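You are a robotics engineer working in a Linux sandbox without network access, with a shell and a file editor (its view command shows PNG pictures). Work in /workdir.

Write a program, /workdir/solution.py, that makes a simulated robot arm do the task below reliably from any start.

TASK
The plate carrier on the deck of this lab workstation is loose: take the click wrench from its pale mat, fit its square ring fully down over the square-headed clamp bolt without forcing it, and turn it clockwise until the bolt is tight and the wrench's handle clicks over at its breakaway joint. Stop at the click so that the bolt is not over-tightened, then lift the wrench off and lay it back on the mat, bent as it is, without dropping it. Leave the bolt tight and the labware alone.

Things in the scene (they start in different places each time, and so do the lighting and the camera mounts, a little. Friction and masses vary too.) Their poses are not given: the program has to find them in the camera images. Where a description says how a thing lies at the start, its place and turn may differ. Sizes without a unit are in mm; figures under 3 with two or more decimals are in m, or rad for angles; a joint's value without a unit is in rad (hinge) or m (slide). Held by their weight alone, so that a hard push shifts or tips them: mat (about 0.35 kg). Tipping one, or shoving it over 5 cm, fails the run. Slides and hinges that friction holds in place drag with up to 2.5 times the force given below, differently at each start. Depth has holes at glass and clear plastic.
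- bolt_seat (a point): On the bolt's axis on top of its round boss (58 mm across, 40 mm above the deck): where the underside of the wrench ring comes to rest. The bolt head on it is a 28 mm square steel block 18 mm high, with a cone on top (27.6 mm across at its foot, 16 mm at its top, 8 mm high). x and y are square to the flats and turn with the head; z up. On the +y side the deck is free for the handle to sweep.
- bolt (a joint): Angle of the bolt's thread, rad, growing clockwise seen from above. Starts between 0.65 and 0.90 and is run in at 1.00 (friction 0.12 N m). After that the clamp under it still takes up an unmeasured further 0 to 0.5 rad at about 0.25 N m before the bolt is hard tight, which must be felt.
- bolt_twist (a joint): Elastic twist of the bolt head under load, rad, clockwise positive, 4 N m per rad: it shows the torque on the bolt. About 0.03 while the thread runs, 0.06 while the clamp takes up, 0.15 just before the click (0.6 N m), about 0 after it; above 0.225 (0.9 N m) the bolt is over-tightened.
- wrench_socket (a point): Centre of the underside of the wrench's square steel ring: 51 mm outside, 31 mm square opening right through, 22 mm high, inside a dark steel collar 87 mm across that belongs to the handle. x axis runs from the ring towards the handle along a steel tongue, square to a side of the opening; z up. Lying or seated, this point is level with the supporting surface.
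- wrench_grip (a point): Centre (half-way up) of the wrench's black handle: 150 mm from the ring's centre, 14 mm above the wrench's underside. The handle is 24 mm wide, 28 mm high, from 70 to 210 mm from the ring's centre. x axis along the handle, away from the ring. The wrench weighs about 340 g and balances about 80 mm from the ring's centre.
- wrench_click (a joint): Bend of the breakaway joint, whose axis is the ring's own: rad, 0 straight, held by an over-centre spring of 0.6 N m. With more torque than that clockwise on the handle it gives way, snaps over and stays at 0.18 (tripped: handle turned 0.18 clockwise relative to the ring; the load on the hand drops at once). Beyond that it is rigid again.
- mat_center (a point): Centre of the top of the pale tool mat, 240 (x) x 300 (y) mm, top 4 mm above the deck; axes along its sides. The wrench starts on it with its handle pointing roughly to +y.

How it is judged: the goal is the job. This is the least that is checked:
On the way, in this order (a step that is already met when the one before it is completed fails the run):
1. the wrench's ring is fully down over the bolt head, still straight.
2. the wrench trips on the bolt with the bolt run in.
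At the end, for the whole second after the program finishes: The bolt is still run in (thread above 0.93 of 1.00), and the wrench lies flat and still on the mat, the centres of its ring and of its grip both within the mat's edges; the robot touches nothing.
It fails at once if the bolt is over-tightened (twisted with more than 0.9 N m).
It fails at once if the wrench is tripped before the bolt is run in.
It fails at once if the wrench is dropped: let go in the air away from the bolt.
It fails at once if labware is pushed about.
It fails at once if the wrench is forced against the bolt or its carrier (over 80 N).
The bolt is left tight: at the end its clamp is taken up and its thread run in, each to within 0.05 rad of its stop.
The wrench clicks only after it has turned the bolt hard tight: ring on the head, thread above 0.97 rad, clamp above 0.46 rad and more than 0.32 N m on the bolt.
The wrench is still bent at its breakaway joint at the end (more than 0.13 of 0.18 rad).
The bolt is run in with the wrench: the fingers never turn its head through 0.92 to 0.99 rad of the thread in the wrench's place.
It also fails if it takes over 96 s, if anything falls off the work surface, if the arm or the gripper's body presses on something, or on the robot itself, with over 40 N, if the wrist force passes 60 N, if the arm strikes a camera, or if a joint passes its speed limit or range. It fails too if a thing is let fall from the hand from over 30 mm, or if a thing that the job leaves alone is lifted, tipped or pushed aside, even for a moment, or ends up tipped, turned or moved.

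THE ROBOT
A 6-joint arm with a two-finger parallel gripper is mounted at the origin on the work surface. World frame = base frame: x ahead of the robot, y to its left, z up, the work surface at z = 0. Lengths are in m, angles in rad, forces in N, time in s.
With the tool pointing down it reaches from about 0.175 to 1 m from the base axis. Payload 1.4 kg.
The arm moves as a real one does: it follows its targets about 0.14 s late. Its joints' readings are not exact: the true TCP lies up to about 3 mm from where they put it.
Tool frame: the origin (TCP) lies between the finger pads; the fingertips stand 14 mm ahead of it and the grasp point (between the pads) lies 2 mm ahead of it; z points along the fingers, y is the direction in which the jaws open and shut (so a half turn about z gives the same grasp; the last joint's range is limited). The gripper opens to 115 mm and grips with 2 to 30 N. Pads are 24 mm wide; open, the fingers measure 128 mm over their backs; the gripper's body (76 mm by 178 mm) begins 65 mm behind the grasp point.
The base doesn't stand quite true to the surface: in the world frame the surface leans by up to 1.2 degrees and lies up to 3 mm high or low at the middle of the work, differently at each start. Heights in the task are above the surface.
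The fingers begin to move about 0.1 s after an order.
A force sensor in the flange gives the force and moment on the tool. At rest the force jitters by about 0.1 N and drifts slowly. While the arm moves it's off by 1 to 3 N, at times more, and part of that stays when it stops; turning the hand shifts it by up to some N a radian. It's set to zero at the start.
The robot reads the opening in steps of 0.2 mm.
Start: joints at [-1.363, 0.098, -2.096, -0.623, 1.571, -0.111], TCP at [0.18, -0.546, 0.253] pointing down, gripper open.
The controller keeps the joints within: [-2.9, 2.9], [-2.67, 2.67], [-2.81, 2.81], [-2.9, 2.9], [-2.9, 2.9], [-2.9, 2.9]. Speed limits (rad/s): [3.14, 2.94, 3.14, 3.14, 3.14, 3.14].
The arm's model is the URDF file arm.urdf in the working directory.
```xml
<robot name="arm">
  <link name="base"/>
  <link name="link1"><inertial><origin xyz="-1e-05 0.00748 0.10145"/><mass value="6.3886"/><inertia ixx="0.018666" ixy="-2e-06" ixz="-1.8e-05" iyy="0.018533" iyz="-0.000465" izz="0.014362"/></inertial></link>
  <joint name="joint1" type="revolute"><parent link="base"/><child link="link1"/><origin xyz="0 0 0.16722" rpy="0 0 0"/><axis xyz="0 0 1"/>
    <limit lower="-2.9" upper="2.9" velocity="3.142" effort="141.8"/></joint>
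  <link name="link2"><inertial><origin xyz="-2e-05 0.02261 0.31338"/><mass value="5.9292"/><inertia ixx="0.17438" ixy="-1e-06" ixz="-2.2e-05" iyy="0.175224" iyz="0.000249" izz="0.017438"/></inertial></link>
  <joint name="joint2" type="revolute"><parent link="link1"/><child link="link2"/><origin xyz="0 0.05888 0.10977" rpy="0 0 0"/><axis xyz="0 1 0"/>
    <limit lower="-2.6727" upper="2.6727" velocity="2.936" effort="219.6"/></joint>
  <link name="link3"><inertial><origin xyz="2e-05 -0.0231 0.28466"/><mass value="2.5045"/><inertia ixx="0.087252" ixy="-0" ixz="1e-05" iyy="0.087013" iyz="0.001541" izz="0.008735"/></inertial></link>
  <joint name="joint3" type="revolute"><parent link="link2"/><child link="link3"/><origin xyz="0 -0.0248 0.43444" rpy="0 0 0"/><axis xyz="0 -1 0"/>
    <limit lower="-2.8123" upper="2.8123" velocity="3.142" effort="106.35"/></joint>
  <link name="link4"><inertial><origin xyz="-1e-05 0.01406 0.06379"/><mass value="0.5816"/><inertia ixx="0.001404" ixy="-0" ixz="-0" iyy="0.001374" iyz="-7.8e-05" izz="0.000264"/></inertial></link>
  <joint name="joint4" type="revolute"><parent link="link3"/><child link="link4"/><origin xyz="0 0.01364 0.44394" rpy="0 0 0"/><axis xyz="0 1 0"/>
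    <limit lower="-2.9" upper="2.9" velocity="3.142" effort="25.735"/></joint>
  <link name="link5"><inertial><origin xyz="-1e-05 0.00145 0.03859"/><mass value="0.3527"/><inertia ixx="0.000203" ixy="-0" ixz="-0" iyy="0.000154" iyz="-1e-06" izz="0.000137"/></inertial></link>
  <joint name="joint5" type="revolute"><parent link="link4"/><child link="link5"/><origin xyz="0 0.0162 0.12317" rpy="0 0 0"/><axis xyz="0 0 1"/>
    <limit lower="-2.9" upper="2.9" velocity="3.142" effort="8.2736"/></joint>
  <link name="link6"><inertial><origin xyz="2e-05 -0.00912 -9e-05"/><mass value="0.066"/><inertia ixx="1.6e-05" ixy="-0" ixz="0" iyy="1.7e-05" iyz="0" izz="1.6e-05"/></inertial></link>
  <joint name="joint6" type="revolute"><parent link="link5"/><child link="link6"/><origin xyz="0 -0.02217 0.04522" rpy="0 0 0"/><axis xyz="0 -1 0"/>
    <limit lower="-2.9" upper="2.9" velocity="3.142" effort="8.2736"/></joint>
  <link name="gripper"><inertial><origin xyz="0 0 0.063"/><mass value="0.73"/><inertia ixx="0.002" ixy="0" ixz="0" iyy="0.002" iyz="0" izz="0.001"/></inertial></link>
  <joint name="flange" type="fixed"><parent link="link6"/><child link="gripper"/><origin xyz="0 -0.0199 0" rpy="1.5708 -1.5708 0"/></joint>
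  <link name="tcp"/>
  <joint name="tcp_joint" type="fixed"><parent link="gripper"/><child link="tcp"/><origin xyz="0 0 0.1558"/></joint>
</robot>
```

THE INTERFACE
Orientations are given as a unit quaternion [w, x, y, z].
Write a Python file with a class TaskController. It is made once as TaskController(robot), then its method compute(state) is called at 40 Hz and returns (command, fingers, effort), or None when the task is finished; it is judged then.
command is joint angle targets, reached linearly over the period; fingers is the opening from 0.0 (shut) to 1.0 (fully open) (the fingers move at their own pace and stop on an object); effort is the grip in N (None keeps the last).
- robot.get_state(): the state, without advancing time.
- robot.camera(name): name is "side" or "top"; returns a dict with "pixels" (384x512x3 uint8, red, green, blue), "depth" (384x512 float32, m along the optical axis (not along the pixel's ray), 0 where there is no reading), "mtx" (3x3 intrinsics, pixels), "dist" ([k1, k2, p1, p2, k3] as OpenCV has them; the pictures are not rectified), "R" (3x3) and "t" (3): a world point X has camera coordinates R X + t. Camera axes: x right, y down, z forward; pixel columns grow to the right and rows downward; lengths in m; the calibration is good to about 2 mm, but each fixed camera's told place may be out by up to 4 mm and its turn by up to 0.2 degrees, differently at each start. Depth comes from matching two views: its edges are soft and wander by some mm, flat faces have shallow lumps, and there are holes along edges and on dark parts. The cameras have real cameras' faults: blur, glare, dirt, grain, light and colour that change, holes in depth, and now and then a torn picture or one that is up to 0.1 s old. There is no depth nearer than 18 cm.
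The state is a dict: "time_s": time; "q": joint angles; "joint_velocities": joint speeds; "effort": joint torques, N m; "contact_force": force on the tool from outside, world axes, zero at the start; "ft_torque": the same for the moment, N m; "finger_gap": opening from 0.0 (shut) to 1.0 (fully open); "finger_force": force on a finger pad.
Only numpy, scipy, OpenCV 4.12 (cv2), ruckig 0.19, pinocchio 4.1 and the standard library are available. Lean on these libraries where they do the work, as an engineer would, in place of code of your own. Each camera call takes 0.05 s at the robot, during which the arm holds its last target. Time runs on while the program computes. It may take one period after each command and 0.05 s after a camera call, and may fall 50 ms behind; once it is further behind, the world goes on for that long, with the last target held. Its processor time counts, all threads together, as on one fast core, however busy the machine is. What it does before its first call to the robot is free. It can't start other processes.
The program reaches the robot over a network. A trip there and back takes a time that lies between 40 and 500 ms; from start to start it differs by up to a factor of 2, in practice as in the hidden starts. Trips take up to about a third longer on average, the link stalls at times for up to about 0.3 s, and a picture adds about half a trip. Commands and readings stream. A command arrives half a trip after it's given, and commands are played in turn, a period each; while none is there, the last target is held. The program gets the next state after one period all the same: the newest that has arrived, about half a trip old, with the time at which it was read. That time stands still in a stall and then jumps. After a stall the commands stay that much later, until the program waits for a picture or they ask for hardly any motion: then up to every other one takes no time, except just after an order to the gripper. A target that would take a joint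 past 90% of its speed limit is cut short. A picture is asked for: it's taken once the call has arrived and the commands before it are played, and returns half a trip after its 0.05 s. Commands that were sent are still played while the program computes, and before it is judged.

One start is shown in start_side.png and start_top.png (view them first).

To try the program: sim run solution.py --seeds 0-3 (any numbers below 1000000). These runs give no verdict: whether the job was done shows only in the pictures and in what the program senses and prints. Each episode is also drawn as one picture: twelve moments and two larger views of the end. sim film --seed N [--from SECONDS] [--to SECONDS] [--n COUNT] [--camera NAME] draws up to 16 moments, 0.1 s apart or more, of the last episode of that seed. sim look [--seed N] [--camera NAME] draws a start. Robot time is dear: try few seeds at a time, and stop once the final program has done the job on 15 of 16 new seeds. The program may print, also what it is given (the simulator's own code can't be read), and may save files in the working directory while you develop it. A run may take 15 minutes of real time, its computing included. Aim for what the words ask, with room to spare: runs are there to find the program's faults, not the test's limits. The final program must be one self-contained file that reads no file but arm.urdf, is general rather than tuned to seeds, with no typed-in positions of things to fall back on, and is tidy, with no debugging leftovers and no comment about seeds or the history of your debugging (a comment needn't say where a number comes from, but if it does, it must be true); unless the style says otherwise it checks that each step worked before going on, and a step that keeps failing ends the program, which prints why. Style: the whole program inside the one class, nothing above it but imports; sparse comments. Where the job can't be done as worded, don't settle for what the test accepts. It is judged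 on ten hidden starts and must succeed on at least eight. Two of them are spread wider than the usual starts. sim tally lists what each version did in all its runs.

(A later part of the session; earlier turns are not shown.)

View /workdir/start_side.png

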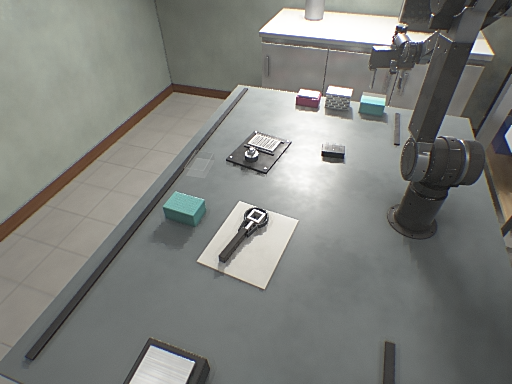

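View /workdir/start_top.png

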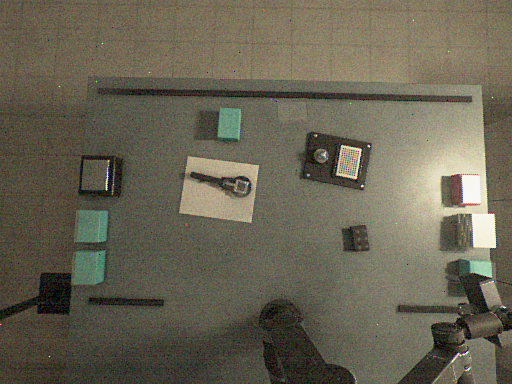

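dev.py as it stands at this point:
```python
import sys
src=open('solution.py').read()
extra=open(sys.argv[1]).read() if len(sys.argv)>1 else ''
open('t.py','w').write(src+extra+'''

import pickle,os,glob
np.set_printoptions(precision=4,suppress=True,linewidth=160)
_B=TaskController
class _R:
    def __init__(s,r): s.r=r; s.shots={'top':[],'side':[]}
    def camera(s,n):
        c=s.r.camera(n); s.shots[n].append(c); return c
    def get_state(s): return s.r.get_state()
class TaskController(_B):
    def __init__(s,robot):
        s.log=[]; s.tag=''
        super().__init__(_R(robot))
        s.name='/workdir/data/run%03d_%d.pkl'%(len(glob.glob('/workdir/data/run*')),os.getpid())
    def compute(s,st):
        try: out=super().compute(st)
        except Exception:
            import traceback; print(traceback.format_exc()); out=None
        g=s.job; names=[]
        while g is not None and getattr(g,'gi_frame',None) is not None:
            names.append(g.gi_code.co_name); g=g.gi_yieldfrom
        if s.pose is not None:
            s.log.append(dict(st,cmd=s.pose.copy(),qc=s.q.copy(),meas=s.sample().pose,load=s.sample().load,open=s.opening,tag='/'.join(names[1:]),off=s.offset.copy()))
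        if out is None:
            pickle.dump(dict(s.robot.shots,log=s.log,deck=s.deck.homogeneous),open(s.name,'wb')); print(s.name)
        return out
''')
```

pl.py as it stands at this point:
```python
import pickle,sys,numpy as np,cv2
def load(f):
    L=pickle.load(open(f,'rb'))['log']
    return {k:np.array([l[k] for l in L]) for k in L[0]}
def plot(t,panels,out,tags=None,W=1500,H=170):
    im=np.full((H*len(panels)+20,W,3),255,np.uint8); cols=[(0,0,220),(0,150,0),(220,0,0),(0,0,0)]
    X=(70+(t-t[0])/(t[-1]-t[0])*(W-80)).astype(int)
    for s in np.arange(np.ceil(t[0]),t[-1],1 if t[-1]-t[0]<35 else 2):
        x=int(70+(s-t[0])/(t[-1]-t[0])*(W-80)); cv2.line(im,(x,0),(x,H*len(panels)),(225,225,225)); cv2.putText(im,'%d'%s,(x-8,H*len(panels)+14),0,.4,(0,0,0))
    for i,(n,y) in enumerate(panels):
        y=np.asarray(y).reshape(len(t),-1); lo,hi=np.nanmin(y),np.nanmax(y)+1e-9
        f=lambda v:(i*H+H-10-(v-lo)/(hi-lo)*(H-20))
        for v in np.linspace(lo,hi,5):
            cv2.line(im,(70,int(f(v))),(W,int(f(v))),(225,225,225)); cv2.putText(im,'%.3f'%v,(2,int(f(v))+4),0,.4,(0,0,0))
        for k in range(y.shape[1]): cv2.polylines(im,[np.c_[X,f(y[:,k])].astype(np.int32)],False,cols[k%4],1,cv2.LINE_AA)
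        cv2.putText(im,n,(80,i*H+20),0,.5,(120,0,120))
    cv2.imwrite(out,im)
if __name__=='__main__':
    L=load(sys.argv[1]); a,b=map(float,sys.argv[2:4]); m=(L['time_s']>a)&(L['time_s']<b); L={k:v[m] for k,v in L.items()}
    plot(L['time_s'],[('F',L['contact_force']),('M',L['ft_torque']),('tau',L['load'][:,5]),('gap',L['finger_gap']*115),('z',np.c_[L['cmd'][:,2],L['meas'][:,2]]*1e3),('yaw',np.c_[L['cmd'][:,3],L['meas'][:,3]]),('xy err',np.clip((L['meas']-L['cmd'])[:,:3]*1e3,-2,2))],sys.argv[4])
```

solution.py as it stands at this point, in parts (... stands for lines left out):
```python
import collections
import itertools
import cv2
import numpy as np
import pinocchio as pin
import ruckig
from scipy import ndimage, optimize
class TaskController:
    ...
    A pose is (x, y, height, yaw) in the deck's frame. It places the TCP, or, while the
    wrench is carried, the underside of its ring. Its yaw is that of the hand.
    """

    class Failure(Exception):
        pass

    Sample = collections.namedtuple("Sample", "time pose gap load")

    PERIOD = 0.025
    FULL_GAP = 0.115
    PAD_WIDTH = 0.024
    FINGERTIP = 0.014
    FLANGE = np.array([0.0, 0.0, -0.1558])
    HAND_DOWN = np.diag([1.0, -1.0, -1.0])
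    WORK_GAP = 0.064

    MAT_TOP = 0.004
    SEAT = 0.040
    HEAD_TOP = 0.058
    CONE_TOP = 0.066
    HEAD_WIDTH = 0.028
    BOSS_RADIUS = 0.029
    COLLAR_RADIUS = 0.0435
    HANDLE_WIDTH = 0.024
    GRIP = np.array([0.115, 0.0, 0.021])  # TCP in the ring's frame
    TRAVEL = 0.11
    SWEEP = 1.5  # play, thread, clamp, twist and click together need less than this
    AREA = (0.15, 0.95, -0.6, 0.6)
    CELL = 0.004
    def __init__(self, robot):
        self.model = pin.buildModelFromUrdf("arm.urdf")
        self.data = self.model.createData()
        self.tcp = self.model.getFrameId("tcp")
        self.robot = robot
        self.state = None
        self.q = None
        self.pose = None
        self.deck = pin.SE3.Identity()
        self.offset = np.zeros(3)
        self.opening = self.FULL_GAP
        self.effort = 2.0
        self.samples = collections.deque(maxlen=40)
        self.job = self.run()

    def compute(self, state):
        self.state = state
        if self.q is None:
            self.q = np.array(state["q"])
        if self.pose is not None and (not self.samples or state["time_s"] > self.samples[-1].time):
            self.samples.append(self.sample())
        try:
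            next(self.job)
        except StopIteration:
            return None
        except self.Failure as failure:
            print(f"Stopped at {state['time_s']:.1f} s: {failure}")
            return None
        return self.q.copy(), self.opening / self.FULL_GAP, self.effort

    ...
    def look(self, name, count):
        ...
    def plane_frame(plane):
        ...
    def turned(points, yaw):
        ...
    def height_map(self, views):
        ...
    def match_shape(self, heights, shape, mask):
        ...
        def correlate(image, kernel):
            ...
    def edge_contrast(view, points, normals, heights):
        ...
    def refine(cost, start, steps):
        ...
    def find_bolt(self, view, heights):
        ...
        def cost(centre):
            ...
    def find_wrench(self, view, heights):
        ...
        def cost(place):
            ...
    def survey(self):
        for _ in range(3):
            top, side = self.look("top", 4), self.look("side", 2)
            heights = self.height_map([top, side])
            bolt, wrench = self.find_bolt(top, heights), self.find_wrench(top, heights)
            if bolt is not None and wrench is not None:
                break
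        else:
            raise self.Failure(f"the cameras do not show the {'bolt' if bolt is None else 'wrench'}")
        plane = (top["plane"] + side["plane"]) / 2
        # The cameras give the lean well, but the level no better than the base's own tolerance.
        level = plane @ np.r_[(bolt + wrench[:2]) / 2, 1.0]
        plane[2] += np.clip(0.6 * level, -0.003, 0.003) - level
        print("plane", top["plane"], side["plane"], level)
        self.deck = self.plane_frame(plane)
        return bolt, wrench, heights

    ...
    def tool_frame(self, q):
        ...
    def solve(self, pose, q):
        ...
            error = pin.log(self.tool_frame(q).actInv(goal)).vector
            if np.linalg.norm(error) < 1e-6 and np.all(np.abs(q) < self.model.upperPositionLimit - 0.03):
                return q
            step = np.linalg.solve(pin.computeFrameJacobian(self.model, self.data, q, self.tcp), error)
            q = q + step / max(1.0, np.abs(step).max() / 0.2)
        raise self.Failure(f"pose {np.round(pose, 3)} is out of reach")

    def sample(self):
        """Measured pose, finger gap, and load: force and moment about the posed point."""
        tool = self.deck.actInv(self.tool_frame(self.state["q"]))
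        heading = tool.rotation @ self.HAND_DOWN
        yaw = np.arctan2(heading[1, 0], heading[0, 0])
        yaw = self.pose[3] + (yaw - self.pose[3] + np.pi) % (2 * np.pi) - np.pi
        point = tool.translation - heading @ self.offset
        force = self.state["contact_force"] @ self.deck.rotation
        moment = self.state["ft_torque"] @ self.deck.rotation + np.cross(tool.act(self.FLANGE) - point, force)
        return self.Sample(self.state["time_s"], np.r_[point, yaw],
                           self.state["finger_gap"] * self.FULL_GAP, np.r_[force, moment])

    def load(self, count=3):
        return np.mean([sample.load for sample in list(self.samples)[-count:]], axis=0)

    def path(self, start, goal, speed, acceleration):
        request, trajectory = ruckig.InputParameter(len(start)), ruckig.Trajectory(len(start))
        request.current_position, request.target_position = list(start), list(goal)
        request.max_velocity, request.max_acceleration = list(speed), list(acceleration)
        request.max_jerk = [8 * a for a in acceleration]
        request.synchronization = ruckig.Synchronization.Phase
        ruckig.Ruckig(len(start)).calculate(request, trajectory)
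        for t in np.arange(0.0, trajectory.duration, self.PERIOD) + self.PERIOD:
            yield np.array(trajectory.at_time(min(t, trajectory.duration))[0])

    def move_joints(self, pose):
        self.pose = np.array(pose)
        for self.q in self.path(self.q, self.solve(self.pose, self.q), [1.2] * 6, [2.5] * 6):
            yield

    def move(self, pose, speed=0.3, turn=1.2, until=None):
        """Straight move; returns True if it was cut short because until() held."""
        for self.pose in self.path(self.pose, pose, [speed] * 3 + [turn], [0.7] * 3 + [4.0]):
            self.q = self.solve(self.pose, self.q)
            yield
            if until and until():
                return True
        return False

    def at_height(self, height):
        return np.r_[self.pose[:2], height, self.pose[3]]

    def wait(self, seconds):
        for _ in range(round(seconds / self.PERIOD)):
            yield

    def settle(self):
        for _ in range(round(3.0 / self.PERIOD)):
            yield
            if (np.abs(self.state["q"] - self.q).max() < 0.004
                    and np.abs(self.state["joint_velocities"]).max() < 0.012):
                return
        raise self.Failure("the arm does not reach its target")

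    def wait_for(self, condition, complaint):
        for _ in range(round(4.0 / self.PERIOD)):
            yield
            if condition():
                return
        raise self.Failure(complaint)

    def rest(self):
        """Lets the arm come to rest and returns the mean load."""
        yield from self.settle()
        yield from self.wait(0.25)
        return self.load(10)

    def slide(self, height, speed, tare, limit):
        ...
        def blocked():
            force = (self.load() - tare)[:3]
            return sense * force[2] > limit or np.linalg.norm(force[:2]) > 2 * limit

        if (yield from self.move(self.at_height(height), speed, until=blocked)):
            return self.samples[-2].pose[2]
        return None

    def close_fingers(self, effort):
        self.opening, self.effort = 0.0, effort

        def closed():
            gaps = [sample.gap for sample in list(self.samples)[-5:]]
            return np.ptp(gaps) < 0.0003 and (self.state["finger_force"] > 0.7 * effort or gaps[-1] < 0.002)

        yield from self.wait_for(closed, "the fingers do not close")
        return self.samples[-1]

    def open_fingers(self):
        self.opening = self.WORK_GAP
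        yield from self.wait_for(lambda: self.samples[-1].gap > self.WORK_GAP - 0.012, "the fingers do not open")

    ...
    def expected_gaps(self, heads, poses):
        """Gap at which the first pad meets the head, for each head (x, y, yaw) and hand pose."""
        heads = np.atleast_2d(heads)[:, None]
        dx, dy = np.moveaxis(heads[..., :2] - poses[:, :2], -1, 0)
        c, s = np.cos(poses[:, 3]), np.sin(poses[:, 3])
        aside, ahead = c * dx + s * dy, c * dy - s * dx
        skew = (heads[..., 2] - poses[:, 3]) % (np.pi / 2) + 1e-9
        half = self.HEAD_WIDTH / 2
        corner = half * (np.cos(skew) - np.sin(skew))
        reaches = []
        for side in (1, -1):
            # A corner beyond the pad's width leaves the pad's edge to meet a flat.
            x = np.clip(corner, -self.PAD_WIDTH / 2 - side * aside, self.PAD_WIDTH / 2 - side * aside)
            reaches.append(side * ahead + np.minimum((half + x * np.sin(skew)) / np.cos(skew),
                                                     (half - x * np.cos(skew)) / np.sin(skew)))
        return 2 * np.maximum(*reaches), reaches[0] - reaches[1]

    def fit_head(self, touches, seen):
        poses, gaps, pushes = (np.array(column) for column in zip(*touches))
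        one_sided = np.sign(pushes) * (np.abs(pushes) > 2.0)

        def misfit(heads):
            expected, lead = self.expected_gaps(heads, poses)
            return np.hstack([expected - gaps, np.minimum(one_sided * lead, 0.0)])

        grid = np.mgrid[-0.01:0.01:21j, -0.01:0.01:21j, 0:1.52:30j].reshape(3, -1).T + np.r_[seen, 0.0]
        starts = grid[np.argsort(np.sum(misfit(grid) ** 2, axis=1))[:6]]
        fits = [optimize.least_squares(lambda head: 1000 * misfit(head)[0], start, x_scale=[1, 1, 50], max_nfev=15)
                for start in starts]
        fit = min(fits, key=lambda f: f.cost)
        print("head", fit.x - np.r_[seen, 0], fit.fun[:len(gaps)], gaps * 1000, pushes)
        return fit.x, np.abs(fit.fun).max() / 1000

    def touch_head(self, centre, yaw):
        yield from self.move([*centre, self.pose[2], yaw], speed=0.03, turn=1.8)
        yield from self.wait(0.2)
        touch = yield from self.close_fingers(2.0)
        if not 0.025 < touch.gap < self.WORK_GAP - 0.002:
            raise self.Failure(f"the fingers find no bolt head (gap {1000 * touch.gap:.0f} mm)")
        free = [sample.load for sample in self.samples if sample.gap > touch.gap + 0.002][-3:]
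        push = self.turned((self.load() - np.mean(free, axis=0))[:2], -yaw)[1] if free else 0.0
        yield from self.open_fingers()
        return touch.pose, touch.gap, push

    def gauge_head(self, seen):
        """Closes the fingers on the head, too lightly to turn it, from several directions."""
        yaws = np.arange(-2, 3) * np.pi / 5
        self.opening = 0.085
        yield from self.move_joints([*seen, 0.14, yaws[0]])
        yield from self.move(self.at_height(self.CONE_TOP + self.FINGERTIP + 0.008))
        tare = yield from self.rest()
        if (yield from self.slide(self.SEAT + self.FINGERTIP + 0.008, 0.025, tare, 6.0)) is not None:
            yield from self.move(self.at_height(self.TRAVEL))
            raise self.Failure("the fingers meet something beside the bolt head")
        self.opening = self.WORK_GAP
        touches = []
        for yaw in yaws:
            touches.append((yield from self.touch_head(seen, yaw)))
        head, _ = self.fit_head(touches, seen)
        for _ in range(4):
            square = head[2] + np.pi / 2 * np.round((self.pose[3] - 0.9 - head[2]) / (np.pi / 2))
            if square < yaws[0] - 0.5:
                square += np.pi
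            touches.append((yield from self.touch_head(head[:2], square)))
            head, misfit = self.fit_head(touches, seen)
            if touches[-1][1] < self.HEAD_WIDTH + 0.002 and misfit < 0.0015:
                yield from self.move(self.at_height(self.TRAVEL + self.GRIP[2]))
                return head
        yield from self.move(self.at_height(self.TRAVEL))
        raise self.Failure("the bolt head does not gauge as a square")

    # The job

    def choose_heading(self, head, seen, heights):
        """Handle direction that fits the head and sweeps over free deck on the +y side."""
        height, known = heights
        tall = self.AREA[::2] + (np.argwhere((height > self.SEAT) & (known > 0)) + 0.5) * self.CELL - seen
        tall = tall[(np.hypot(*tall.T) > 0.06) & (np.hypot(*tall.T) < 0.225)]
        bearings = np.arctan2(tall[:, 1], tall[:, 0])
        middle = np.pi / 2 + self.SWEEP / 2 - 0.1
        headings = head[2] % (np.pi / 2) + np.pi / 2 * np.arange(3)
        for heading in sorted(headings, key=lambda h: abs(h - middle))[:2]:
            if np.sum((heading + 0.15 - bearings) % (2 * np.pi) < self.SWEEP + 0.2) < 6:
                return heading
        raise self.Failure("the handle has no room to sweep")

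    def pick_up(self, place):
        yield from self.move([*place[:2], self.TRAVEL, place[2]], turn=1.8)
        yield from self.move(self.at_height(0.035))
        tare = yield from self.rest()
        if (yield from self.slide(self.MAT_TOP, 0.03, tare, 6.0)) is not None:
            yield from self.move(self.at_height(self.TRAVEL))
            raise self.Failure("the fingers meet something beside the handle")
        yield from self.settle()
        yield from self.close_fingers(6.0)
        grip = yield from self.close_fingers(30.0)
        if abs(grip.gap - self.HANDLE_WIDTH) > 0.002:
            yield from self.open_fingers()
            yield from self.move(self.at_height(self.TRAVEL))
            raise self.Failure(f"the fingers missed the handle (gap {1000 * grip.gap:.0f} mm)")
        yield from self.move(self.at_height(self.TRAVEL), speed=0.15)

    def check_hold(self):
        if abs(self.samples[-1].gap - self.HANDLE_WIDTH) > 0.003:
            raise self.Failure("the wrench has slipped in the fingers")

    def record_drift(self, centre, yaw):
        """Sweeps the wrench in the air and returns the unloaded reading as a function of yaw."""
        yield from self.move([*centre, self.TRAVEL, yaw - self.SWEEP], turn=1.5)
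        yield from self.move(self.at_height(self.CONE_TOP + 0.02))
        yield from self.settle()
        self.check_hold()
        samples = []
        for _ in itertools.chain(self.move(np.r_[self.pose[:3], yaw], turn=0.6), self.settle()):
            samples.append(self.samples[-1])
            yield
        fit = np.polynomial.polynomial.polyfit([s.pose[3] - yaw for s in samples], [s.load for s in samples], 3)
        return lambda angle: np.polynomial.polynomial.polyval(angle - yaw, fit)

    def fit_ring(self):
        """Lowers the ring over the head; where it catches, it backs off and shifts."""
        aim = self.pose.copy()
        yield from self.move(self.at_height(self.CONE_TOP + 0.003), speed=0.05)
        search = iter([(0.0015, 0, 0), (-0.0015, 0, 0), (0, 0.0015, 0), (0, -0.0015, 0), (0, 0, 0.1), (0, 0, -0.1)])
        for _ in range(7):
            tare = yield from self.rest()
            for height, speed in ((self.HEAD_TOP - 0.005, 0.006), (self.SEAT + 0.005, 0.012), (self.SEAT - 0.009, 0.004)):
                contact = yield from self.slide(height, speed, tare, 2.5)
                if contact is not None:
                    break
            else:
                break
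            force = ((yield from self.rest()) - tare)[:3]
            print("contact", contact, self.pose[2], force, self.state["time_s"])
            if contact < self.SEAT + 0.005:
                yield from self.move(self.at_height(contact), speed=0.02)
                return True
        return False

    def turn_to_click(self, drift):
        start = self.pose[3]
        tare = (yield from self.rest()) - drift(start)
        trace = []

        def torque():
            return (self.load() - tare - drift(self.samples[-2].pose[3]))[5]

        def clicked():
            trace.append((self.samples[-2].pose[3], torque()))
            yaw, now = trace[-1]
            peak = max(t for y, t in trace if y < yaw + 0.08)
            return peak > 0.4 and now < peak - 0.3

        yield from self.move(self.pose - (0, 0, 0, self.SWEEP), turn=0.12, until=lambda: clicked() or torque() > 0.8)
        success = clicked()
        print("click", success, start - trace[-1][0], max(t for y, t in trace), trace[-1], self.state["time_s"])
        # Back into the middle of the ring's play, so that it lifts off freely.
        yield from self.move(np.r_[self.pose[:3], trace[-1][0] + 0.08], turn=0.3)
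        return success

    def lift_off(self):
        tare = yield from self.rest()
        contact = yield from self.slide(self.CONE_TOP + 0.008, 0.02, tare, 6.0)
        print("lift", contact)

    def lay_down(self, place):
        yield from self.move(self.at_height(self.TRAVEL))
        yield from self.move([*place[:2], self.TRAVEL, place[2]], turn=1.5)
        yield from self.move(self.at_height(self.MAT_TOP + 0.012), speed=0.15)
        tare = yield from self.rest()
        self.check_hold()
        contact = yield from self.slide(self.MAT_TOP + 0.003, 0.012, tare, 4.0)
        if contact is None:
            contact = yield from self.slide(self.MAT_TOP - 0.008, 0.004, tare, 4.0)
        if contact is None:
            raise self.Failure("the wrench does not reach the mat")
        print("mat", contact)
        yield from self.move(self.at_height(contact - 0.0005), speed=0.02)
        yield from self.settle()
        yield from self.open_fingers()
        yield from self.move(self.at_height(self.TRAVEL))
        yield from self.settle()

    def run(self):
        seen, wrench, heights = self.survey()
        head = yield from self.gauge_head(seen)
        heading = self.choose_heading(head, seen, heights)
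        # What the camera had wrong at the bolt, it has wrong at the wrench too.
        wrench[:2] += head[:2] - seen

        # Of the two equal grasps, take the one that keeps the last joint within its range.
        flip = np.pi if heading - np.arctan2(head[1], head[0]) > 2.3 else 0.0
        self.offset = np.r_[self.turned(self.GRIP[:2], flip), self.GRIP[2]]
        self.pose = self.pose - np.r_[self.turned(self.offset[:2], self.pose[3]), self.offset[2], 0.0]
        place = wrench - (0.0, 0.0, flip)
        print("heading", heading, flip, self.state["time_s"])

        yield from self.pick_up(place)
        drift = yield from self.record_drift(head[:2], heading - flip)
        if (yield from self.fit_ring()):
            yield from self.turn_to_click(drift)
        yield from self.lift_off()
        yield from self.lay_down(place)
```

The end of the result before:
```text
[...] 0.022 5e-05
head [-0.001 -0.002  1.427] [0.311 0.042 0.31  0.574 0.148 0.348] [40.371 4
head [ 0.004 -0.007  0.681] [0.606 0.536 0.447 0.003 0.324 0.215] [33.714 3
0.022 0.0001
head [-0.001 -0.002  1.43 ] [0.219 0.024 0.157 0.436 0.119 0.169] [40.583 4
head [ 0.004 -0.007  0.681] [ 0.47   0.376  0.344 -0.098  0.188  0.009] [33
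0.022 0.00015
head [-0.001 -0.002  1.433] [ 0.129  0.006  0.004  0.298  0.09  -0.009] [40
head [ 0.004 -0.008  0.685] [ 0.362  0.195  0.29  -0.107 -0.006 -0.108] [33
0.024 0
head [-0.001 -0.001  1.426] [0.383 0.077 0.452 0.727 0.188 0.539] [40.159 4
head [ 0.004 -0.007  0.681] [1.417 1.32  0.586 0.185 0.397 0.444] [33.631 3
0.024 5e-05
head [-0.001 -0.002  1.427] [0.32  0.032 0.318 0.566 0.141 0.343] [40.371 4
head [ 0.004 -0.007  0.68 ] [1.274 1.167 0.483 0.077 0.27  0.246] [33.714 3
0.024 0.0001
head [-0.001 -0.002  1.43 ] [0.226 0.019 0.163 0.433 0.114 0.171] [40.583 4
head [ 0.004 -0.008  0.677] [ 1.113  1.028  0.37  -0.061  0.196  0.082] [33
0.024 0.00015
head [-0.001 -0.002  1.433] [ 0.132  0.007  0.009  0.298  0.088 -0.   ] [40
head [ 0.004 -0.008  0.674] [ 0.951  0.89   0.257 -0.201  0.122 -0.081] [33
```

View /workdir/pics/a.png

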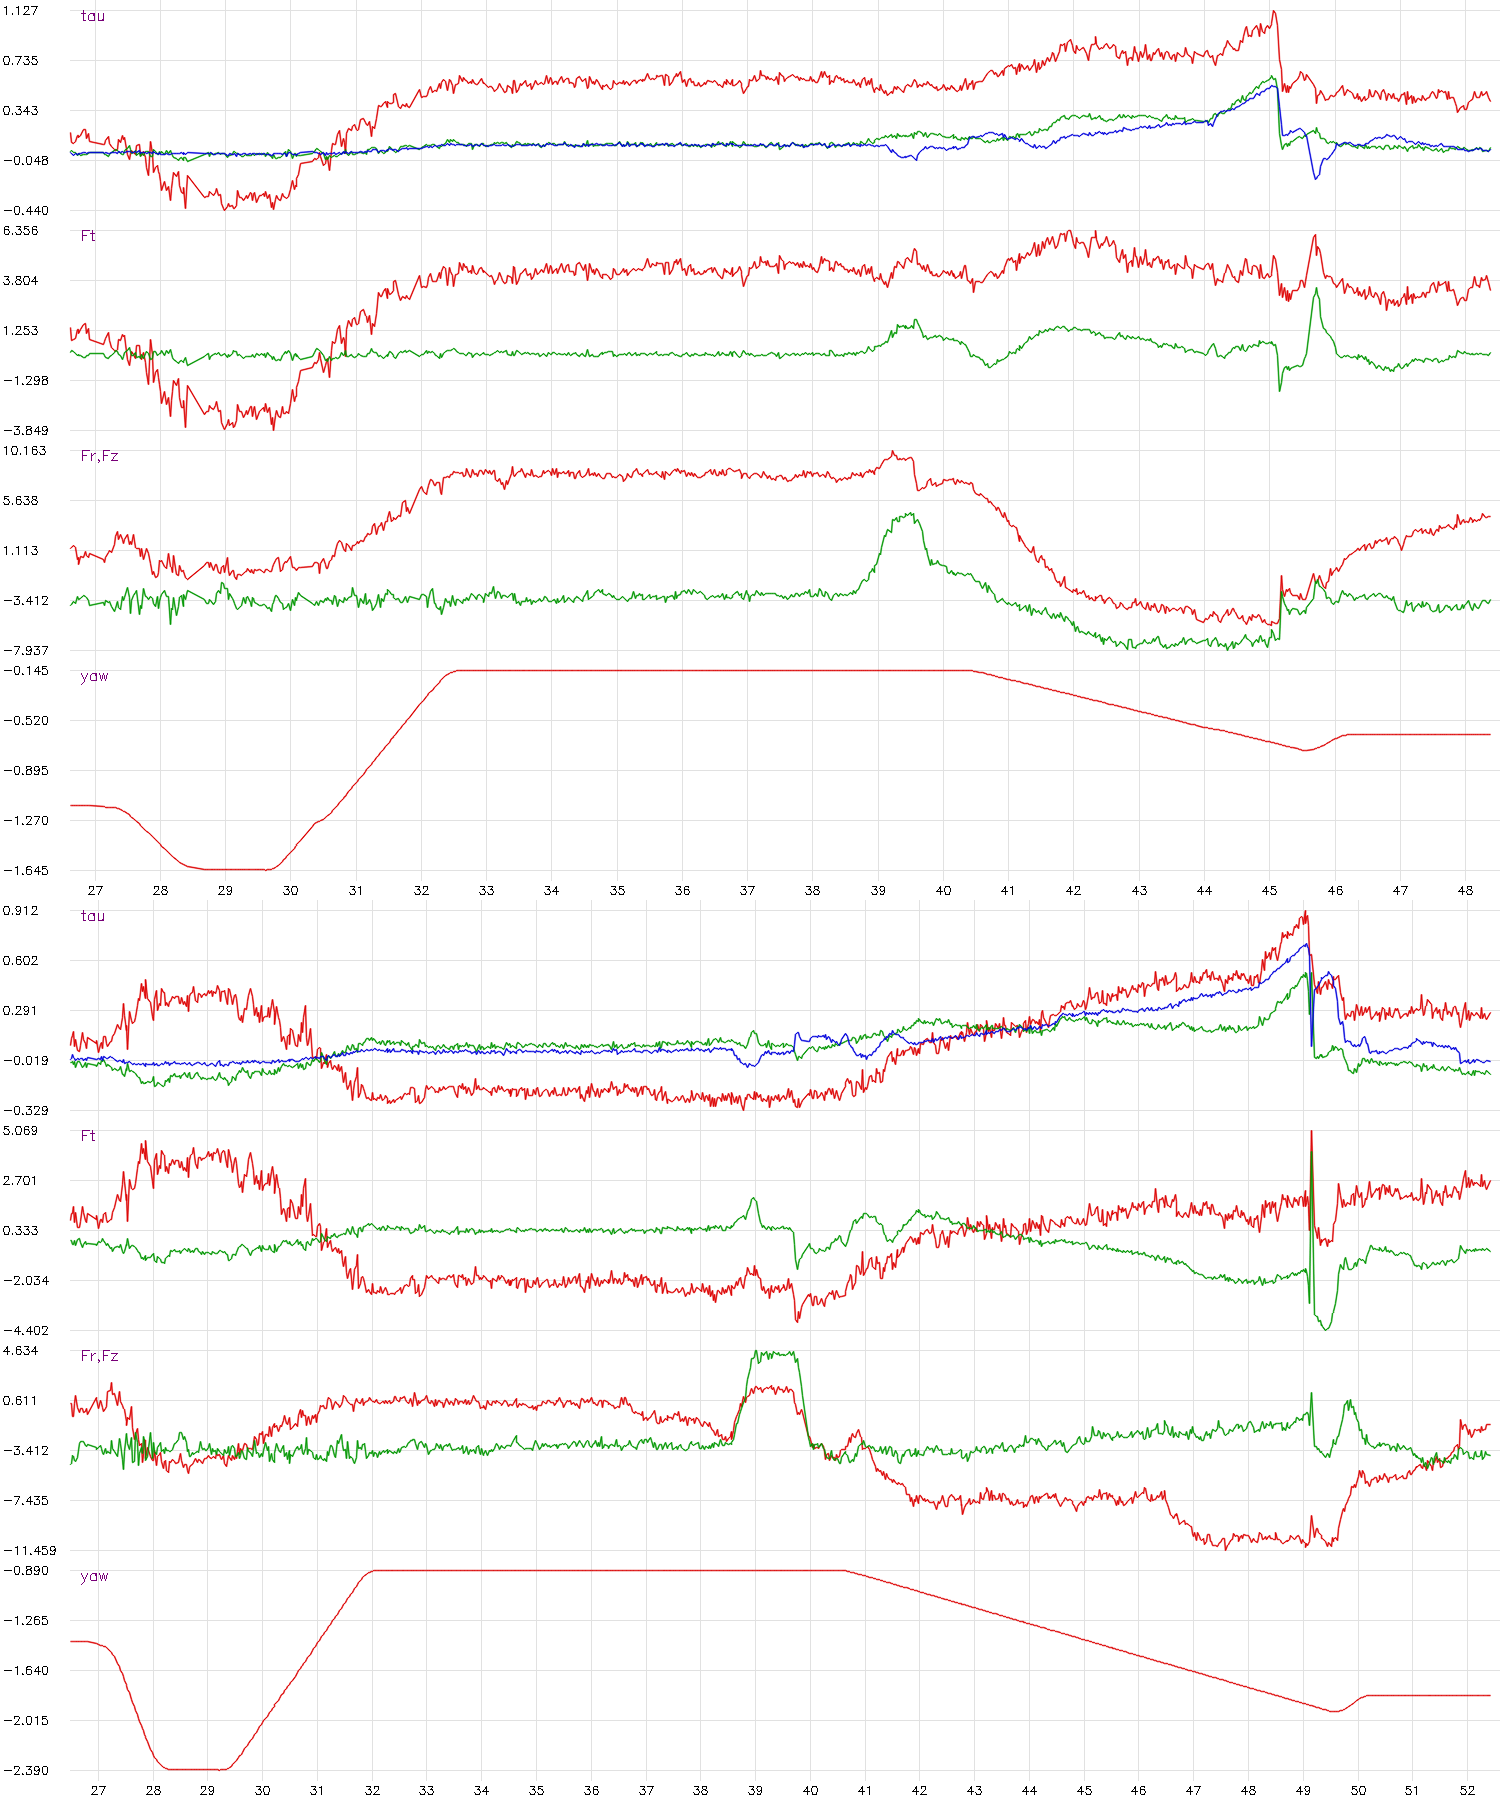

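```bash
cd /workdir; python - <<'E'
s=open('solution.py').read()
s=s.replace("    PAD_WIDTH = 0.024\n","    PAD_FLAT = 0.020  # width over which a pad acts as a flat face\n    GIVE = 0.0005  # the gap reads this much small on a light touch\n").replace("self.PAD_WIDTH","self.PAD_FLAT")
s=s.replace("WORK_GAP = 0.064","WORK_GAP = 0.072")
s=s.replace("2 * np.maximum(*reaches), ","2 * np.maximum(*reaches) - self.GIVE, ")
s=s.replace('"time pose gap load"','"time pose gap load"')
s=s.replace('self.look("top", 4), self.look("side", 2)','self.look("top", 5), self.look("side", 3)')
s=s.replace('''        self.q = None
''','''        self.home = None
        self.q = None
''').replace('''            self.q = np.array(state["q"])
''','''            self.home = self.q = np.array(state["q"])
''')
a=s.index("    def sample(self)"); b=s.index("    def load(self")
s=s[:a]+'''    def sample(self):
        """Measured pose and finger gap, and the load: force, then torque about the posed point's vertical."""
        tool = self.deck.actInv(self.tool_frame(self.state["q"]))
        heading = tool.rotation @ self.HAND_DOWN
        yaw = np.arctan2(heading[1, 0], heading[0, 0])
        yaw = self.pose[3] + (yaw - self.pose[3] + np.pi) % (2 * np.pi) - np.pi
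        point = tool.translation - heading @ self.offset
        force = self.state["contact_force"] @ self.deck.rotation
        moment = self.state["ft_torque"] @ self.deck.rotation
        # The sideways force is read from the moment, which is far quieter than the force reading.
        lever = point + (0.0, 0.0, (self.HEAD_TOP - self.SEAT) / 2) - tool.act(self.FLANGE)
        torque = moment @ lever / lever[2]
        return self.Sample(self.state["time_s"], np.r_[point, yaw],
                           self.state["finger_gap"] * self.FULL_GAP, np.r_[force, torque])

'''+s[b:]
a=s.index("    def move_joints"); b=s.index("    def move(self")
s=s[:a]+'''    def move_joints(self, q):
        for self.q in self.path(self.q, q, [1.2] * 6, [2.5] * 6):
            yield

'''+s[b:]
s=s.replace("speed=0.3, turn=1.2, until=None","speed=0.25, turn=1.4, until=None")
a=s.index("    def settle"); b=s.index("    def wait_for")
s=s[:a]+s[b:]
s=s.replace('''    def rest(self):''','''    def settle(self):
        def still():
            return (np.abs(self.state["q"] - self.q).max() < 0.008
                    and np.abs(self.state["joint_velocities"]).max() < 0.012)

        yield from self.wait(0.2)
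        yield from self.wait_for(still, "the arm does not reach its target")

    def rest(self):''')
s=s.replace('''    def close_fingers(''','''    def reach_down(self, height, what):
        tare = yield from self.rest()
        contact = yield from self.slide(height, 0.025, tare, 6.0)
        yield from self.settle()
        if contact is not None or (self.load() - tare)[2] > 6.0:
            raise self.Failure(f"the fingers meet something beside the {what}")

    def close_fingers(''')
s=s.replace("self.WORK_GAP - 0.012","self.WORK_GAP - 0.01")
s=s.replace("def fit_head(self, touches, seen)","def fit_head(self, touches, near)").replace("+ np.r_[seen, 0.0]","+ np.r_[near, 0.0]").replace("fit.x - np.r_[seen, 0]","fit.x")
s=s.replace("one_sided = np.sign(pushes) * (np.abs(pushes) > 2.0)\n","").replace("poses, gaps, pushes = (np.array(column) for column in zip(*touches))\n        ","poses, gaps, sides = (np.array(column) for column in zip(*touches))\n").replace("one_sided * lead","sides * lead").replace("gaps * 1000, pushes","gaps * 1000, sides")
s=s[:s.index("    def touch_head")]+'''    def touch_head(self, centre, yaw):
        """Returns the hand's pose, the gap, and which pad touched (0 if both did)."""
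        yield from self.move([*centre, self.pose[2], yaw], speed=0.03)
        yield from self.wait(0.2)
        touch = yield from self.close_fingers(2.0)
        if not self.HEAD_WIDTH - 0.003 < touch.gap < self.WORK_GAP - 0.004:
            raise self.Failure(f"the fingers find no bolt head (gap {1000 * touch.gap:.0f} mm)")
        free = [sample.load for sample in self.samples if sample.gap > touch.gap + 0.002][-3:]
        push = self.turned((self.load() - np.mean(free, axis=0))[:2], -yaw)[1] if free else 0.0
        yield from self.open_fingers()
        return touch.pose, touch.gap, np.sign(push) * (abs(push) > 2.0)

    def gauge_head(self, centre):
        """Closes the fingers on the head from several directions, too lightly to turn it."""
        yaws = np.arange(-2, 3) * np.pi / 5
        self.opening = self.WORK_GAP
        self.pose = np.r_[centre, self.TRAVEL + self.GRIP[2], yaws[0]]
        yield from self.move_joints(self.solve(self.pose, self.q))
        yield from self.move(self.at_height(self.CONE_TOP + self.FINGERTIP + 0.008))
        yield from self.reach_down(self.SEAT + self.FINGERTIP + 0.008, "bolt head")
        touches = []
        for yaw in yaws:
            touches.append((yield from self.touch_head(centre, yaw)))
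            _, gap, side = touches[-1]
            centre = centre + self.turned((0.0, side * max(gap - 1.3 * self.HEAD_WIDTH, 0.0) / 2), yaw)
        head, _ = self.fit_head(touches, centre)
        for attempt in range(4):
            square = head[2] % (np.pi / 2) - np.pi / 2 * (attempt % 2)
            touches.append((yield from self.touch_head(head[:2], square)))
            head, misfit = self.fit_head(touches, centre)
            if touches[-1][1] < self.HEAD_WIDTH + 0.0015 and misfit < 0.002:
                yield from self.move(self.at_height(self.TRAVEL + self.GRIP[2]))
                return head
        raise self.Failure("the bolt head does not gauge as a square")

    # The job

'''+s[s.index("    def choose_heading"):s.index("    def pick_up")]+'''    def pick_up(self, place):
        yield from self.move([*place[:2], self.TRAVEL, place[2]])
        yield from self.move(self.at_height(0.035))
        yield from self.reach_down(self.MAT_TOP, "handle")
        yield from self.close_fingers(6.0)
        yield from self.close_fingers(30.0)
        self.check_hold()
        yield from self.move(self.at_height(self.TRAVEL), speed=0.15)

    def check_hold(self):
        gap = self.samples[-1].gap
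        if abs(gap - self.HANDLE_WIDTH) > 0.003:
            raise self.Failure(f"the handle is not square in the fingers (gap {1000 * gap:.0f} mm)")

    def prepare(self):
        """Finds the bolt and takes the wrench; returns (x, y, yaw) on the mat and on the bolt."""
        seen, wrench, heights = self.survey()
        head = yield from self.gauge_head(seen)
        heading = self.choose_heading(head, seen, heights)
        # What the camera had wrong at the bolt, it has wrong at the wrench too.
        wrench[:2] += head[:2] - seen

        # Of the two equal grasps, take the one that keeps the last joint within its range.
        flip = np.pi if heading - np.arctan2(head[1], head[0]) > 2.3 else 0.0
        self.offset = np.r_[self.turned(self.GRIP[:2], flip), self.GRIP[2]]
        self.pose = self.pose - np.r_[self.turned(self.offset[:2], self.pose[3]), self.offset[2], 0.0]
        place = wrench - (0.0, 0.0, flip)
        print("heading", heading, flip, head[:2] - seen, self.state["time_s"])
        yield from self.pick_up(place)
        return place, np.r_[head[:2], heading - flip]

    def withdraw(self):
        """Lets go and clears the cameras' view."""
        if self.pose is not None:
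            yield from self.open_fingers()
            yield from self.move(self.at_height(self.TRAVEL + 0.05))
            yield from self.move_joints(self.home)
            yield from self.settle()
        self.pose, self.offset = None, np.zeros(3)

    def record_drift(self, aim):
        """Sweeps the wrench in the air and returns the unloaded reading as a function of yaw."""
        yield from self.move([*aim[:2], self.TRAVEL, aim[2] - self.SWEEP])
        yield from self.move(self.at_height(self.CONE_TOP + 0.02))
        yield from self.settle()
        self.check_hold()
        samples = []
        for _ in itertools.chain(self.move(np.r_[self.pose[:3], aim[2]], turn=0.6), self.settle()):
            samples.append(self.samples[-1])
            yield
        fit = np.polynomial.polynomial.polyfit([s.pose[3] for s in samples], [s.load for s in samples], 3)
        return lambda yaw: np.polynomial.polynomial.polyval(yaw, fit)

    def fit_ring(self):
        """Lowers the ring onto the boss, backing off and shifting wherever it catches."""
        yield from self.move(self.at_height(self.CONE_TOP + 0.003), speed=0.05)
        aim = self.pose.copy()
        search = itertools.cycle([(0.0015, 0, 0), (-0.0015, 0, 0), (0, 0.0015, 0), (0, -0.0015, 0),
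                                  (0, 0, 0.1), (0, 0, -0.1)])
        stages = (self.HEAD_TOP - 0.005, 0.006), (self.SEAT + 0.005, 0.010), (self.SEAT - 0.009, 0.004)
        while self.state["time_s"] < self.LAST_FIT:
            tare = yield from self.rest()
            for height, speed in stages:
                contact = (yield from self.slide(height, speed, tare, 2.5)) if height < self.pose[2] else None
                if contact is not None:
                    break
            else:
                raise self.Failure("the ring meets no boss")
            force = ((yield from self.rest()) - tare)[:3]
            sideways = np.linalg.norm(force[:2])
            print("contact", contact, self.pose[2], force, self.state["time_s"])
            if contact < self.SEAT + 0.004 and force[2] > max(3.0, sideways):
                yield from self.move(self.at_height(contact), speed=0.02)
                return
            yield from self.move(self.at_height(contact + 0.003), speed=0.03)
            if sideways > max(1.0, 0.4 * force[2]) or contact > self.HEAD_TOP + 0.003:
                # The cone or a flat pushes the ring towards the middle; the higher up, the further.
                step = 0.001 + 0.7 * np.clip(contact - self.HEAD_TOP + 0.001, 0.0, 0.005)
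                aim = self.pose + np.r_[step * force[:2] / sideways, 0.0, 0.0]
                yield from self.move(aim, speed=0.02)
            elif contact > self.HEAD_TOP - 0.004:
                *shift, twist = next(search)
                yield from self.move([*(aim[:2] + self.turned(shift, aim[3])), self.pose[2], aim[3] + twist], speed=0.02)
        raise self.Failure("the ring does not go down over the head")

    def turn_to_click(self, drift, tare):
        """Turns slowly, yielding to side loads and keeping the ring down, until the torque drops."""
        start, shift, trace = self.pose.copy(), np.zeros(3), []
        problem = "the wrench does not click within its sweep"
        for pose in self.path(start, start - (0, 0, 0, self.SWEEP), [0.12] * 4, [1.0] * 4):
            recent = list(self.samples)[-5:]
            yaw = recent[2].pose[3]
            load = np.median([sample.load for sample in recent], axis=0) - tare - drift(yaw)
            trace.append((yaw, load[3]))
            peak = max(torque for angle, torque in trace if angle < yaw + 0.07)
            if peak > 0.38 and load[3] < peak - 0.25:
                problem = None
                break
            if load[3] > 0.82:
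                problem = "the wrench does not click at its set torque"
                break
            excess = load[:3] - (0.0, 0.0, 1.5)
            excess -= np.clip(excess, -1.0, 1.0)
            shift = np.clip(shift + self.YIELD * self.PERIOD * excess, -0.003, 0.003)
            self.pose = pose + np.r_[shift, 0.0]
            self.q = self.solve(self.pose, self.q)
            yield
        print("click", problem, start[3] - yaw, peak, load, "shift", self.turned(shift[:2], -yaw) * np.sign(self.offset[0]) * 1000, shift[2] * 1000, self.state["time_s"])
        # Back into the middle of the ring's play, so that it lifts off freely.
        yield from self.move(np.r_[self.pose[:3], yaw + 0.08], turn=0.3)
        if problem:
            raise self.Failure(problem)

    def tighten(self, aim):
        drift = yield from self.record_drift(aim)
        tare = yield from self.fit_ring()
        yield from self.turn_to_click(drift, tare - drift(self.pose[3]))

    def lift_off(self):
        tare = yield from self.rest()
        for twist in (0.03, -0.06, 0.03):
            contact = yield from self.slide(self.CONE_TOP + 0.008, 0.018, tare, 7.0)
            print("lift", contact)
            if contact is None:
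                return
            yield from self.move(np.r_[self.pose[:2], contact - 0.001, self.pose[3] + twist], speed=0.02, turn=0.3)
            yield from self.settle()
        raise self.Failure("the ring sticks on the head")

    def lay_down(self, place):
        yield from self.move(self.at_height(self.TRAVEL))
        yield from self.move([*place[:2], self.TRAVEL, place[2]])
        yield from self.move(self.at_height(self.MAT_TOP + 0.014), speed=0.15)
        tare = yield from self.rest()
        contact = yield from self.slide(self.MAT_TOP + 0.004, 0.012, tare, 6.0)
        if contact is None:
            contact = yield from self.slide(self.MAT_TOP - 0.008, 0.004, tare, 5.0)
        if contact is None:
            raise self.Failure("the wrench does not reach the mat")
        print("mat", contact)
        yield from self.move(self.at_height(contact - 0.0005), speed=0.02)
        yield from self.settle()

    def check_laid(self, place):
        top = self.look("top", 3)
        wrench = self.find_wrench(top, self.height_map([top]))
        if wrench is None or np.linalg.norm(wrench[:2] - place[:2]) > 0.025:
            raise self.Failure("the wrench is not seen back in its place on the mat")

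    def run(self):
        for attempt in range(2):
            try:
                place, aim = yield from self.prepare()
                break
            except self.Failure as failure:
                yield from self.withdraw()
                if attempt:
                    raise
                print(f"Starting again: {failure}")

        problem = None
        try:
            yield from self.tighten(aim)
        except self.Failure as failure:
            problem = failure
        yield from self.lift_off()
        yield from self.lay_down(place)
        yield from self.withdraw()
        if problem:
            raise problem
        self.check_laid(place)
        print("The wrench clicked on the bolt and is back on its mat.")
'''
s=s.replace('''                yield from self.move(self.at_height(contact), speed=0.02)
                return
''','''                yield from self.move(self.at_height(contact), speed=0.02)
                return tare
''').replace('''        """Lowers the ring onto the boss, backing off and shifting wherever it catches."""''','''        """Lowers the ring onto the boss, shifting wherever it catches; returns the unloaded reading."""''')
s=s.replace("    SWEEP =","    YIELD = 1e-4  # m/s per N\n    LAST_FIT = 66.0  # any later, the job would run out of time\n    SWEEP =")
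open('solution.py','w').write(s)
p=open('pl.py').read().replace("L['load'][:,5]","L['load'][:,-1]")
open('pl.py','w').write(p)
E
sed -n '/def fit_head/,/def touch_head/p' solution.py; python dev.py && sim run t.py --seeds 2-5
```

```text
    def fit_head(self, touches, near):
        poses, gaps, sides = (np.array(column) for column in zip(*touches))

        def misfit(heads):
            expected, lead = self.expected_gaps(heads, poses)
            return np.hstack([expected - gaps, np.minimum(sides * lead, 0.0)])

        grid = np.mgrid[-0.01:0.01:21j, -0.01:0.01:21j, 0:1.52:30j].reshape(3, -1).T + np.r_[near, 0.0]
        starts = grid[np.argsort(np.sum(misfit(grid) ** 2, axis=1))[:6]]
        fits = [optimize.least_squares(lambda head: 1000 * misfit(head)[0], start, x_scale=[1, 1, 50], max_nfev=15)
                for start in starts]
        fit = min(fits, key=lambda f: f.cost)
        print("head", fit.x, fit.fun[:len(gaps)], gaps * 1000, sides)
        return fit.x, np.abs(fit.fun).max() / 1000

    def touch_head(self, centre, yaw):
seed 2: ran (67.97 s, 1.0 s of it while the program computed)
  peaks (forces smoothed over 0.04 s; joint_speed as a share of its limit): {'wrist_N': 9.81, 'joint_speed': 0.44}
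  printed:
    bolt [ 0.5647 -0.0894] [ 0.568 -0.09 ] 0.004479715294738758 -73.8549244536465
    wrench [0.5541 0.2037 1.722 ] [0.5583 0.2073 1.75  ] 0.0033816964207841853 -77.80859298450531
    plane [ 0.0065  0.0143 -0.0012] [ 0.0073  0.0152 -0.0085] -0.00015763369985500198
    head [ 0.5612 -0.0909  0.2391] [-0.1408  0.2778  0.0591  0.2275  0.0108] [36.4003 44.5113 36.0047 39.1699 38.1808] [-1. -1.  1.  1.  1.]
    head [ 0.5611 -0.091   0.2491] [-0.2037  0.4423  0.1009  0.0108  0.0393 -0.2476] [36.4003 44.5113 36.0047 39.1699 38.1808 28.2894] [-1. -1.  1.  1.  1.  0.]
    heading 1.8198556847631409 0.0 [-0.0036 -0.0016] 21.525
    contact 0.03981281361102203 0.037806904496764965 [-0.2854  1.2413  6.9837] 41.75
    click None 0.9239039189800584 0.6926506472761896 [-2.9255  2.1996  1.3853  0.098 ] shift [-2.1274  0.0436] 0.06818721735063953 50.3667
    lift None
    mat 0.003881071405842984
    wrench [0.5552 0.2041 1.7228] [0.5583 0.2073 1.75  ] 0.004122507072083072 -76.71748342191849
    The wrench clicked on the bolt and is back on its mat.
    /workdir/data/run003_5592.pkl
seed 3: ran (70.74 s, 0.85 s of it while the program computed)
  peaks (forces smoothed over 0.04 s; joint_speed as a share of its limit): {'wrist_N': 14.98, 'joint_speed': 0.43}
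  printed:
    bolt [ 0.6046 -0.0682] [ 0.604 -0.07 ] 0.0044632988143829275 -73.68408331853516
    wrench [0.4239 0.2163 1.8602] [0.4197 0.2125 1.82  ] 0.003625327816645881 -82.5351476107821
    plane [ 0.0191  0.0041 -0.0156] [ 0.0199  0.0022 -0.0149] -0.004954724066815382
    head [ 0.6043 -0.066   0.4603] [-0.0322  0.3771 -0.1431 -0.281   0.3341] [31.059  38.7743 37.7851 32.246  40.3569] [1. 1. 1. 1. 1.]
    head [ 0.6043 -0.066   0.4601] [-0.0349  0.3793 -0.1505 -0.2809  0.3283 -0.0091] [31.059  38.7743 37.7851 32.246  40.3569 27.8937] [1. 1. 1. 1. 1. 0.]
    heading 2.0308603271418146 0.0 [-0.0003  0.0023] 23.1167
    contact 0.039434480936528606 0.03720690449676496 [-1.0591  0.9545  6.7693] 43.7
    click None 0.9518399743636023 0.6278001199347222 [1.1391 1.8459 0.2165 0.0756] shift [0.3943 1.0245] -0.6503793050101212 52.4417
    lift None
    mat 0.0037640686614736907
    wrench [0.4248 0.2172 1.8594] [0.4251 0.226  1.89  ] 0.004328484259942222 -80.77875125407097
    The wrench clicked on the bolt and is back on its mat.
    /workdir/data/run003_5596.pkl
seed 4: ran (65.81 s, 0.86 s of it while the program computed)
  peaks (forces smoothed over 0.04 s; joint_speed as a share of its limit): {'wrist_N': 11.4, 'joint_speed': 0.44}
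  printed:
    bolt [ 0.5884 -0.1641] [ 0.592 -0.166] 0.004892984560601886 -81.77294608558131
    wrench [0.6056 0.1928 2.1593] [0.6091 0.1919 2.17  ] 0.0035233009209684136 -63.449150435009734
    plane [-0.0125 -0.0037  0.0017] [-0.0122 -0.0019  0.0052] -0.003975093552874252
    head [ 0.5916 -0.1624  0.0622] [-0.1494  0.0959 -0.1338  0.2708  0.0558] [39.9613 40.1591 29.2785 38.1808 36.0047] [ 1.  1. -1. -1.  0.]
    head [ 0.5916 -0.1624  0.0588] [-0.1234 -0.004  -0.1516  0.3139  0.0421 -0.1002] [39.9613 40.1591 29.2785 38.1808 36.0047 27.8937] [ 1.  1. -1. -1.  0.  0.]
    heading 1.6296132881574217 0.0 [0.0032 0.0017] 21.125
    contact 0.03996143682039999 0.037806904496764965 [-0.7933  0.7452  6.6621] 41.375
    click None 0.7389198646916237 0.584407408057292 [ 1.8846 -0.2055 -0.3808  0.2363] shift [1.0289 0.7634] -0.5250983962332849 48.3833
    lift None
    mat 0.004012499770170295
    wrench [0.6212 0.2041 2.1201] [0.6164 0.2089 2.1   ] 0.004640886442852925 -64.24887094586455
    The wrench clicked on the bolt and is back on its mat.
    /workdir/data/run003_5593.pkl
seed 5: ran (64.7 s, 0.83 s of it while the program computed)
  peaks (forces smoothed over 0.04 s; joint_speed as a share of its limit): {'wrist_N': 17.63, 'joint_speed': 0.4}
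  printed:
    bolt [0.5442 0.0057] [0.544 0.006] 0.0039052439557011095 -101.03593306676541
    wrench [0.4608 0.2326 2.0321] [0.4595 0.2343 2.03  ] 0.003347098485586134 -87.51411146491277
    plane [-0.0014  0.0178 -0.0034] [ 0.      0.0195 -0.0019] -0.0007412276042427935
    head [0.5457 0.0048 1.4584] [ 0.1664  0.1774 -0.0141 -0.0965 -0.0012] [37.5873 37.7851 30.4655 41.1482 32.8394] [ 1. -0. -1. -1.  0.]
    head [0.5458 0.0048 1.4679] [ 0.123   0.2559 -0.1697 -0.0011  0.1186 -0.3688] [37.5873 37.7851 30.4655 41.1482 32.8394 28.2894] [ 1. -0. -1. -1.  0. -1.]
    heading 1.4679039620818117 0.0 [ 0.0016 -0.0008] 21.55
    contact 0.04007793353997269 0.038006904496764964 [-1.0061  1.0661  7.3994] 41.9917
    click None 0.49185522930728576 0.6337432632235208 [-1.1864  0.5101  0.0178  0.2218] shift [-0.7503  0.0932] -0.06078157022800445 46.8583
    lift None
    mat 0.003846248392282481
    wrench [0.4623 0.2338 2.0341] [0.4595 0.2343 2.03  ] 0.003991190088945351 -88.44563967344936
    The wrench clicked on the bolt and is back on its mat.
    /workdir/data/run003_5594.pkl
seed 2 drawn, picture: /workdir/pics/film_11_2.png
seed 3 drawn, picture: /workdir/pics/film_11_3.png
seed 4 drawn, picture: /workdir/pics/film_11_4.png
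seed 5 drawn, picture: /workdir/pics/film_11_5.png
4 run
```

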